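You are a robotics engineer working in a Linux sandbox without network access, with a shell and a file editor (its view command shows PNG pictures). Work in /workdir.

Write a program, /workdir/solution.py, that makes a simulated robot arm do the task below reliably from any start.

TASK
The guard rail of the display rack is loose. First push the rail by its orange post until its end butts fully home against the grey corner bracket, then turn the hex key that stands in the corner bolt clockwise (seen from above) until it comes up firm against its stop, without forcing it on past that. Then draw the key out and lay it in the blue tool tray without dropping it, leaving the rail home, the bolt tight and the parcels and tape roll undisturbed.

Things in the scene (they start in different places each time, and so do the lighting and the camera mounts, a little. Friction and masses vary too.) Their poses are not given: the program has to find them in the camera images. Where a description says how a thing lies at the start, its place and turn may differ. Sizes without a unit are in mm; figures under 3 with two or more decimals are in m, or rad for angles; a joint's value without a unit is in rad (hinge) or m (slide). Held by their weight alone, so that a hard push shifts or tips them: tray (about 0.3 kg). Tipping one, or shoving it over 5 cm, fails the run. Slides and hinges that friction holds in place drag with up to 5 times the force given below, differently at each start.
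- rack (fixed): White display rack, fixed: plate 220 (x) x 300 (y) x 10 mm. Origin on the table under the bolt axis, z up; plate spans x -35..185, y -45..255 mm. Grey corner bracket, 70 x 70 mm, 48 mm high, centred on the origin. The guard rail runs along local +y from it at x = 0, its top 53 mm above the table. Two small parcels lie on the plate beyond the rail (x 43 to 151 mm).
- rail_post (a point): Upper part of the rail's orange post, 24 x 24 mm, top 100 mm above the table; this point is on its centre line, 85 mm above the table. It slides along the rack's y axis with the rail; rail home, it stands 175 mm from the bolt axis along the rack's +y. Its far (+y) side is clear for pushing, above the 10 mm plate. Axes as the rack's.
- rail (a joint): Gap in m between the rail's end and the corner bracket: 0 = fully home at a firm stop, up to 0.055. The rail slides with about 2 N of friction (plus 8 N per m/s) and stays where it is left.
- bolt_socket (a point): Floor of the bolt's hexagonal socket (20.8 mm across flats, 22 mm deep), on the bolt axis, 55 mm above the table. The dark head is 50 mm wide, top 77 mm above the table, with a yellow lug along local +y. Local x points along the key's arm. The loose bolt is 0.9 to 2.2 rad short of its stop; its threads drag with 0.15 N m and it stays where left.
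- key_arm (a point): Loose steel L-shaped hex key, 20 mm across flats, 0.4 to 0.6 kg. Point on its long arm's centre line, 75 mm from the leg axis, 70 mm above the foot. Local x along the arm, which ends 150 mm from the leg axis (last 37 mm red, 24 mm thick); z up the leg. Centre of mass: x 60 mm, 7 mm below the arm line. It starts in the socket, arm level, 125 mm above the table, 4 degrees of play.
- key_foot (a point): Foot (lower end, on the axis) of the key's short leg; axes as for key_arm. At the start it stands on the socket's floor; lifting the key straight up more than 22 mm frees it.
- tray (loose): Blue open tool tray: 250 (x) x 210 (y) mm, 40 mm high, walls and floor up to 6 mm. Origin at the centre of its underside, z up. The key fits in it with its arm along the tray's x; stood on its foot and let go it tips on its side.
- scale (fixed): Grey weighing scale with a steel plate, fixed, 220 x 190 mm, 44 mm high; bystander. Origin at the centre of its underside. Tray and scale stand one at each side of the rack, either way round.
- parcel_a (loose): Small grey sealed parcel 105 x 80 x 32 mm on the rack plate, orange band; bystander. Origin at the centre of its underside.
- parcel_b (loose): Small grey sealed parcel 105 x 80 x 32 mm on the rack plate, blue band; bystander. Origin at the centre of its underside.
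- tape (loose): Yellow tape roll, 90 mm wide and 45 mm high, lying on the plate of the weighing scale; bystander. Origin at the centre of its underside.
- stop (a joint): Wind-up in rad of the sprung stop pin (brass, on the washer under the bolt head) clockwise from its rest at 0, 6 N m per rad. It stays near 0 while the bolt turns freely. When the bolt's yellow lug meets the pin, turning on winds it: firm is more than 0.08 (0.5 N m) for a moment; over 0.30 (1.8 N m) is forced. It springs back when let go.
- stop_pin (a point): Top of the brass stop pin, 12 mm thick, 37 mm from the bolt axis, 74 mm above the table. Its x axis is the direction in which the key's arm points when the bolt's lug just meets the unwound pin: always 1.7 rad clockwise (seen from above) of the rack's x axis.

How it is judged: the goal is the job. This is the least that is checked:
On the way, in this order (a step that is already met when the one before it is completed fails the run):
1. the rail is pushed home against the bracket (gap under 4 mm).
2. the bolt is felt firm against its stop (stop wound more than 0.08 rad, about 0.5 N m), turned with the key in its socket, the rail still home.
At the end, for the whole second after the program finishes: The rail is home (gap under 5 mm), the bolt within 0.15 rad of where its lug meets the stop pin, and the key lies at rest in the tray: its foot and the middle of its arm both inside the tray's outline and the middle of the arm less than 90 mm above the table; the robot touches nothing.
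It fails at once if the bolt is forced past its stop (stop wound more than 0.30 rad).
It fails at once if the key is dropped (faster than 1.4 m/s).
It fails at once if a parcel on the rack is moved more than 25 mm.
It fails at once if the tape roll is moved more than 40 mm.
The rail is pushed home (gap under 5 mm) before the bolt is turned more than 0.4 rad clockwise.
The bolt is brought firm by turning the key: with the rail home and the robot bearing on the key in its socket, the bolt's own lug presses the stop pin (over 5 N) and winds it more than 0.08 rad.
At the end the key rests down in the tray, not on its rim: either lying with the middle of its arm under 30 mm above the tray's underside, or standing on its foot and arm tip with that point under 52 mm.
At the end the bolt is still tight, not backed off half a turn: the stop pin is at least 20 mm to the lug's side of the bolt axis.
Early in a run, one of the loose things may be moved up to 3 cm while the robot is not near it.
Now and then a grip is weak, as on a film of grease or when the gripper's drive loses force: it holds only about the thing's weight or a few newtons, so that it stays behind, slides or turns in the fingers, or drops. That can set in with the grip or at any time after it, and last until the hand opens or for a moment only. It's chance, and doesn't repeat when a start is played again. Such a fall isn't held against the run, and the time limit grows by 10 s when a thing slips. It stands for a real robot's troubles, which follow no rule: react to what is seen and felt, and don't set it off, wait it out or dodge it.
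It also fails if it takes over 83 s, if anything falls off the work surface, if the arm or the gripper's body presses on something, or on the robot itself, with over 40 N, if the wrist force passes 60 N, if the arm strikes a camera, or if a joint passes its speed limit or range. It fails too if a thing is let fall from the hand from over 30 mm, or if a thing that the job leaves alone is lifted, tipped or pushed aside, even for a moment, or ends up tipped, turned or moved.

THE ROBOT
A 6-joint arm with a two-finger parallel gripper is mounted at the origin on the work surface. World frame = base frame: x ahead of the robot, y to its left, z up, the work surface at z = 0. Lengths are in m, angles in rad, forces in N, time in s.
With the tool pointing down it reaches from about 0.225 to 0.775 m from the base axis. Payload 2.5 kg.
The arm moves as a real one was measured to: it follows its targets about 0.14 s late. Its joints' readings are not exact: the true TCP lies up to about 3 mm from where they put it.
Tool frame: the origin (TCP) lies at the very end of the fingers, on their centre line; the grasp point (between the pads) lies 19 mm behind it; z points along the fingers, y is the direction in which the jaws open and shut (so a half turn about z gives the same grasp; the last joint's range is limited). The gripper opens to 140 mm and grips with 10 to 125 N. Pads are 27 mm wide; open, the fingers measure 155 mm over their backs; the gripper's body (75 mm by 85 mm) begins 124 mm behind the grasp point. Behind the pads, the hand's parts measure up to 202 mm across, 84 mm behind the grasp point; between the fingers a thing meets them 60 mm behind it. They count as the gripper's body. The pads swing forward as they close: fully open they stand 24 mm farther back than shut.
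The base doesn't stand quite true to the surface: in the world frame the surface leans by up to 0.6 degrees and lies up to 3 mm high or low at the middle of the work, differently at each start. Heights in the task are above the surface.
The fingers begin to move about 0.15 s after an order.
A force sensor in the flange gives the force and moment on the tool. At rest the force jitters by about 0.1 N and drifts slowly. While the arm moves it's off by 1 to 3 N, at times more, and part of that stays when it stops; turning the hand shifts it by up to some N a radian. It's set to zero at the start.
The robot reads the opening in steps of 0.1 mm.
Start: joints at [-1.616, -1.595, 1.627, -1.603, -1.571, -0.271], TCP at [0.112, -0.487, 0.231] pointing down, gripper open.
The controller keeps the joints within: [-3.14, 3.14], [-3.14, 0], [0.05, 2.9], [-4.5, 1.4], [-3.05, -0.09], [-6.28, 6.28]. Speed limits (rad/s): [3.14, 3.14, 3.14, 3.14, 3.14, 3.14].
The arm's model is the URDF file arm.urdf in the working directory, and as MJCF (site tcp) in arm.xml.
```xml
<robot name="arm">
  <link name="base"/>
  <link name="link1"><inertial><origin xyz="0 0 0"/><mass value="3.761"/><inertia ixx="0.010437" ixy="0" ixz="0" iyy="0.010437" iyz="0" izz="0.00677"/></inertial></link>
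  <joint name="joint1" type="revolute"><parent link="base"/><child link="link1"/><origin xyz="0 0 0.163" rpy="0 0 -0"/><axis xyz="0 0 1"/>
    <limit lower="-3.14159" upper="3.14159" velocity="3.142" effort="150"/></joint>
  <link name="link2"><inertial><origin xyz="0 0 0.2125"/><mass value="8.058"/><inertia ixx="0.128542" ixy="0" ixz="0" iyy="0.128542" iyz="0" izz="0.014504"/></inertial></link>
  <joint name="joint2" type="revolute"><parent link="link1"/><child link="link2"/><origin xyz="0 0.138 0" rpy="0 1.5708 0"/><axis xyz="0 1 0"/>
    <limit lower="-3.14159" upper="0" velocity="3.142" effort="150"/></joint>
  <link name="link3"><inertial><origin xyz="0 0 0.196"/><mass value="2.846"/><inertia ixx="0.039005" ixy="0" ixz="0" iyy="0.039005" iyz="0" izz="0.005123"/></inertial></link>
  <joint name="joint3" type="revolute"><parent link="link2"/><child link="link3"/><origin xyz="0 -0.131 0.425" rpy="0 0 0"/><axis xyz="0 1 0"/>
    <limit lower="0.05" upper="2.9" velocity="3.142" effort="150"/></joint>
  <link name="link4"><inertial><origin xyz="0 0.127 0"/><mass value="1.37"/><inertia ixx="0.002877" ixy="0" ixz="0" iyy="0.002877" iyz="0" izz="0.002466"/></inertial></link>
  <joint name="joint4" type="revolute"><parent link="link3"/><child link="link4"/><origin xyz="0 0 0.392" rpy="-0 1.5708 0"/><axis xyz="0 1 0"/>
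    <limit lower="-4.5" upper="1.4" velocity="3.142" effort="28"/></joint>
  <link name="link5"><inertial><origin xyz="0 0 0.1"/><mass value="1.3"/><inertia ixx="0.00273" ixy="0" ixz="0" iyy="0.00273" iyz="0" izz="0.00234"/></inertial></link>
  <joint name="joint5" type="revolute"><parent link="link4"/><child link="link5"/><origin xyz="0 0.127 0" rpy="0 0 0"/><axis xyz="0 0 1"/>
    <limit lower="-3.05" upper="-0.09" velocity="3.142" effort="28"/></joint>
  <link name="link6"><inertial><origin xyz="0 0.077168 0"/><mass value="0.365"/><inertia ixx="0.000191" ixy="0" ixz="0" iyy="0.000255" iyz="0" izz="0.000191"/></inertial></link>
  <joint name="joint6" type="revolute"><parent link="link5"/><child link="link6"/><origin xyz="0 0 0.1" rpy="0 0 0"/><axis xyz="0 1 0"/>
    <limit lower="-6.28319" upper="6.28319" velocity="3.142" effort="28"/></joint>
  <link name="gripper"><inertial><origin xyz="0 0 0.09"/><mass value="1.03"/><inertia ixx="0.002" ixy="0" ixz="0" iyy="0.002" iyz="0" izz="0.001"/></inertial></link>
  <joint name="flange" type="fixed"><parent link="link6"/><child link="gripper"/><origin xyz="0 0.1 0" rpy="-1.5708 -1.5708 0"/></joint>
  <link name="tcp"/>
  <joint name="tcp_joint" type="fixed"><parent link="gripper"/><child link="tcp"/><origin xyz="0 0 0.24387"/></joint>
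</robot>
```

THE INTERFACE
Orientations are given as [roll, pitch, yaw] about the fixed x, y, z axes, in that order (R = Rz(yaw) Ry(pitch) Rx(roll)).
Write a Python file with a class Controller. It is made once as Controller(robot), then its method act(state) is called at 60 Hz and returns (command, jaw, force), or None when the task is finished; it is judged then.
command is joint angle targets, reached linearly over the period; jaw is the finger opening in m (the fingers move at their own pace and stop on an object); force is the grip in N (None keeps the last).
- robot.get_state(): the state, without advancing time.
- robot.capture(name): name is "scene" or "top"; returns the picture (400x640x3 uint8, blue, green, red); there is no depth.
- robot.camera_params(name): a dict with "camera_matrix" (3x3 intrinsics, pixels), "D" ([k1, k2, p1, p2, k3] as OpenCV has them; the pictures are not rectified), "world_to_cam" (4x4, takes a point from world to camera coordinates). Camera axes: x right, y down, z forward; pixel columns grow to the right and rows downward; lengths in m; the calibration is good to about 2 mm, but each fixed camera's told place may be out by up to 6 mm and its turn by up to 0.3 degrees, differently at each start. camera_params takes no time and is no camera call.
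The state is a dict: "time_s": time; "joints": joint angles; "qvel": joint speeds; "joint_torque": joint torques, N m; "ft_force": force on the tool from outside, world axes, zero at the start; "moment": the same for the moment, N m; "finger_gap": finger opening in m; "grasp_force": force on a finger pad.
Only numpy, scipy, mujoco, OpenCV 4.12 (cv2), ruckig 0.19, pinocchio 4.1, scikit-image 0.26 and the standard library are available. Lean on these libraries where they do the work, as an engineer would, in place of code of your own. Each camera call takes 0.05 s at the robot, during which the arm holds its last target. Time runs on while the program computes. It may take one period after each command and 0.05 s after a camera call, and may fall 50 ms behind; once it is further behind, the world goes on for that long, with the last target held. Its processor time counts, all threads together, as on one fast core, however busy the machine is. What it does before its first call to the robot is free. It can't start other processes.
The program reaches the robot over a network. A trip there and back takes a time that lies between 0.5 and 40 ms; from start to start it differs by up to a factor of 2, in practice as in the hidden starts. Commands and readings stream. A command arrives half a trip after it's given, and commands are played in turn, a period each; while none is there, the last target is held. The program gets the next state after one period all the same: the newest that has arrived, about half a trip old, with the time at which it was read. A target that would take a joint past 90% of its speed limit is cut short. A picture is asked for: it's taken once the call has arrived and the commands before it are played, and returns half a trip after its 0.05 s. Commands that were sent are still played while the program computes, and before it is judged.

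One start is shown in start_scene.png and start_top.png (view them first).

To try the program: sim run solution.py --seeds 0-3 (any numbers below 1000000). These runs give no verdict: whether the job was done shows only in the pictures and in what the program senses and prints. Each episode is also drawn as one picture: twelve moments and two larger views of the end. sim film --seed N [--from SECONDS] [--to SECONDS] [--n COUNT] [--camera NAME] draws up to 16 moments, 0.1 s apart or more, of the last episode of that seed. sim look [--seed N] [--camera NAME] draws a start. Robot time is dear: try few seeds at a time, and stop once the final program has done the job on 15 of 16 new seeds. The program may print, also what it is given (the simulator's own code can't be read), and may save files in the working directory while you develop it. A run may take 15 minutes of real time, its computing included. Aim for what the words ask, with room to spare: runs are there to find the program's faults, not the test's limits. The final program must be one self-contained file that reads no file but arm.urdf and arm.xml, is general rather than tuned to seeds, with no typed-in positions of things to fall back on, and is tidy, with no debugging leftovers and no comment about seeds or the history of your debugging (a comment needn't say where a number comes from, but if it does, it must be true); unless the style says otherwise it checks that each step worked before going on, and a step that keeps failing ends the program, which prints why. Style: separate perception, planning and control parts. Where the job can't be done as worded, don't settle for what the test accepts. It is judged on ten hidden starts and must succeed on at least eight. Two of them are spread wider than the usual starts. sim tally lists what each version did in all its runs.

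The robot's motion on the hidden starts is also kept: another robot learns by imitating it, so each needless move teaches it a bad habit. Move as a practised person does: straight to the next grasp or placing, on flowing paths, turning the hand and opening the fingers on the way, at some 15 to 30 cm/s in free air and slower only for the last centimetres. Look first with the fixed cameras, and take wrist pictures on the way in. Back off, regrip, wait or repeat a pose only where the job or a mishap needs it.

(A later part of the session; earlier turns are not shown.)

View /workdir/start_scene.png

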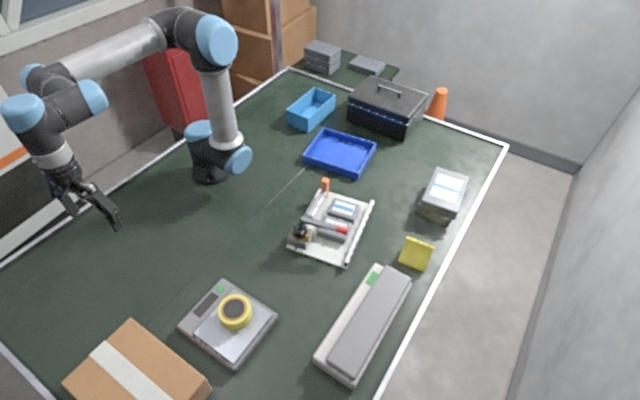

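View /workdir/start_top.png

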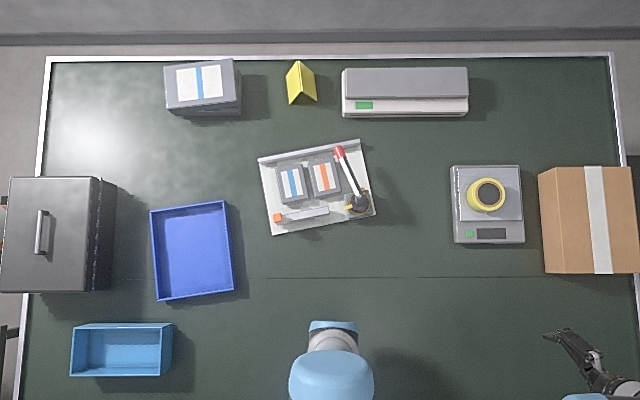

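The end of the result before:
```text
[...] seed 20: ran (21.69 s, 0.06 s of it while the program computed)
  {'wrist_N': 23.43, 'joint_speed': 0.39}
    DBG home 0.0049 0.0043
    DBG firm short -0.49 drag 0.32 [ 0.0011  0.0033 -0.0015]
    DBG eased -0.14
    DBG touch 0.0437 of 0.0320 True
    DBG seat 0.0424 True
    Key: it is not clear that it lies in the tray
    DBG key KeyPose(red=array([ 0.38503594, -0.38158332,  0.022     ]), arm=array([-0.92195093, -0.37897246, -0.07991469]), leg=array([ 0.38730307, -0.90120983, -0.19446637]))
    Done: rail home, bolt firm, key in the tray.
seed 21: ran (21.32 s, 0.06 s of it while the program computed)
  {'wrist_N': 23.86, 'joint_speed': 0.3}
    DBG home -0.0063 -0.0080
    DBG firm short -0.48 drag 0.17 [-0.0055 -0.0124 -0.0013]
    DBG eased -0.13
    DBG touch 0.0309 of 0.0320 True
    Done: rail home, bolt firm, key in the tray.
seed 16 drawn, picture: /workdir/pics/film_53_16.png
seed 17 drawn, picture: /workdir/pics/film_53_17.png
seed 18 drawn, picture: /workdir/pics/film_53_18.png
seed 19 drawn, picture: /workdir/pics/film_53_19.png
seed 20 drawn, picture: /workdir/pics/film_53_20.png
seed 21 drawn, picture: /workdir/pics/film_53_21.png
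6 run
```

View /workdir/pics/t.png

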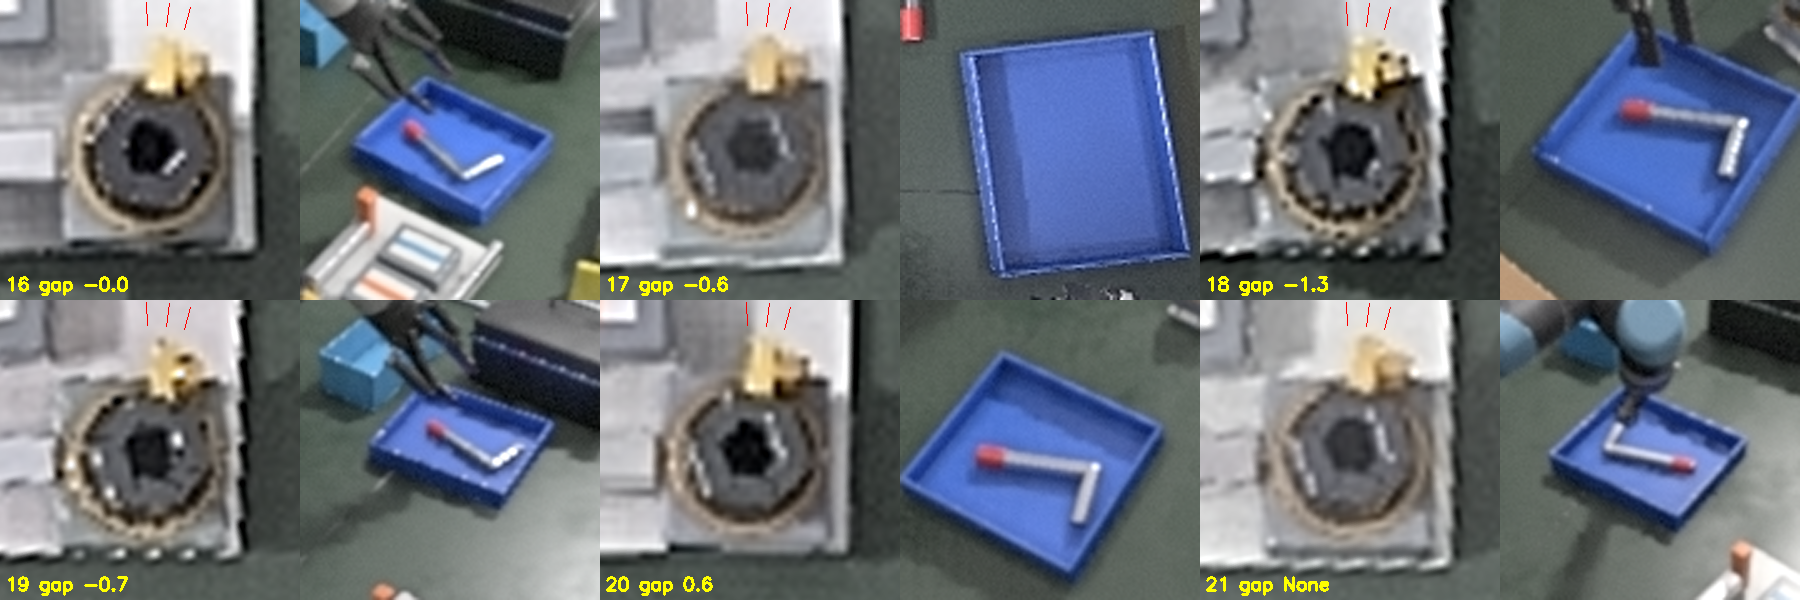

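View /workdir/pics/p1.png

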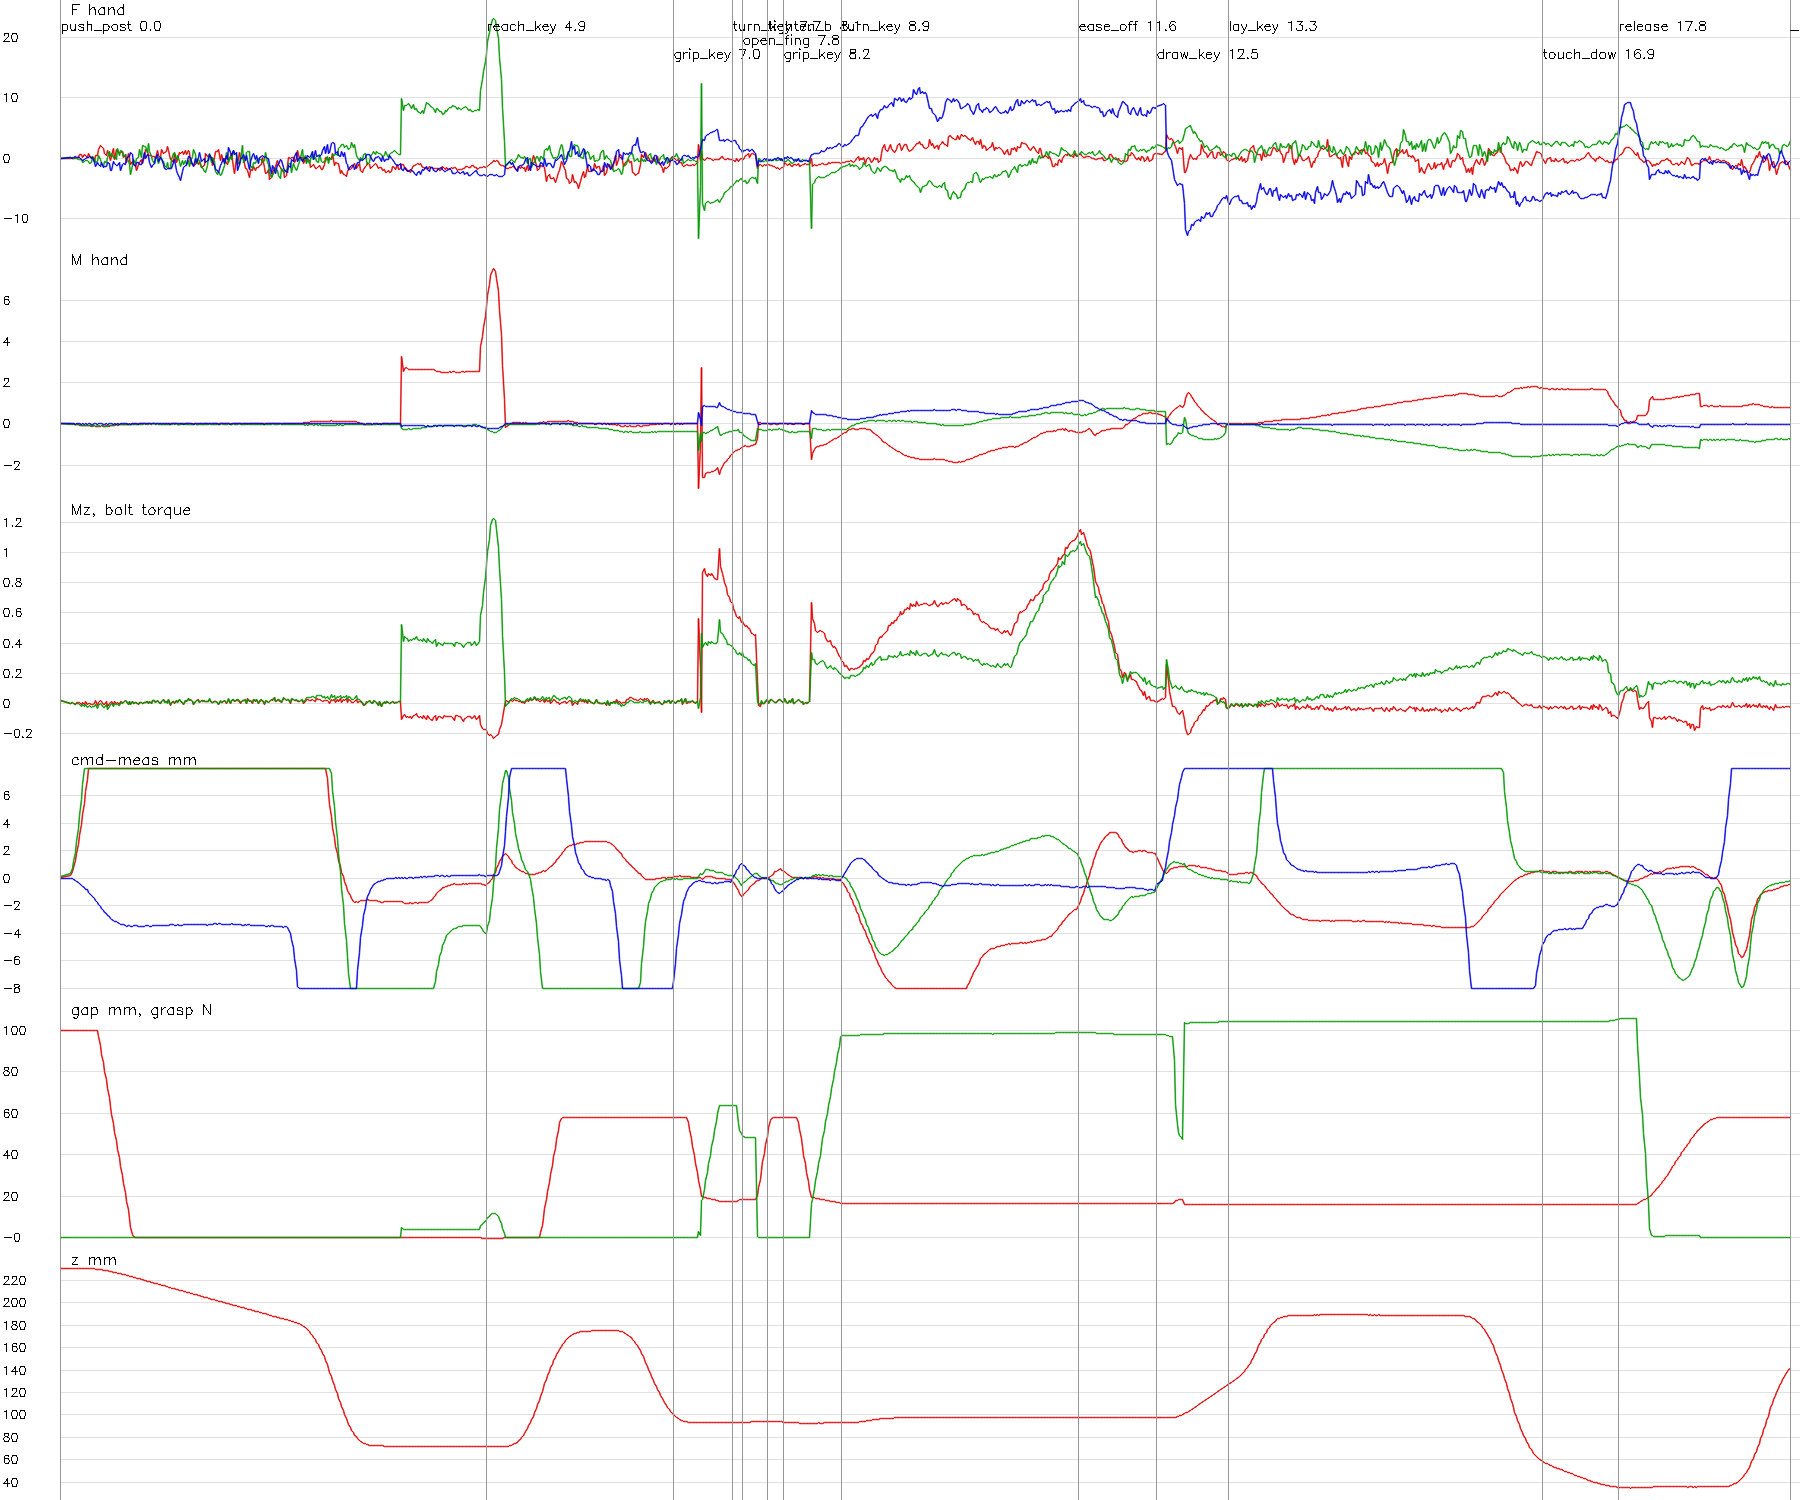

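```bash
cd /workdir; python pl.py logs/s17.pkl pics/p1.png 9 25; python pl.py logs/s18.pkl pics/p2.png 6.5 14;python pl.py logs/s20.pkl pics/p3.png 6.5 19
```

View /workdir/pics/p1.png

View /workdir/pics/p2.png

View /workdir/pics/p3.png

View /workdir/pics/film_53_17.png

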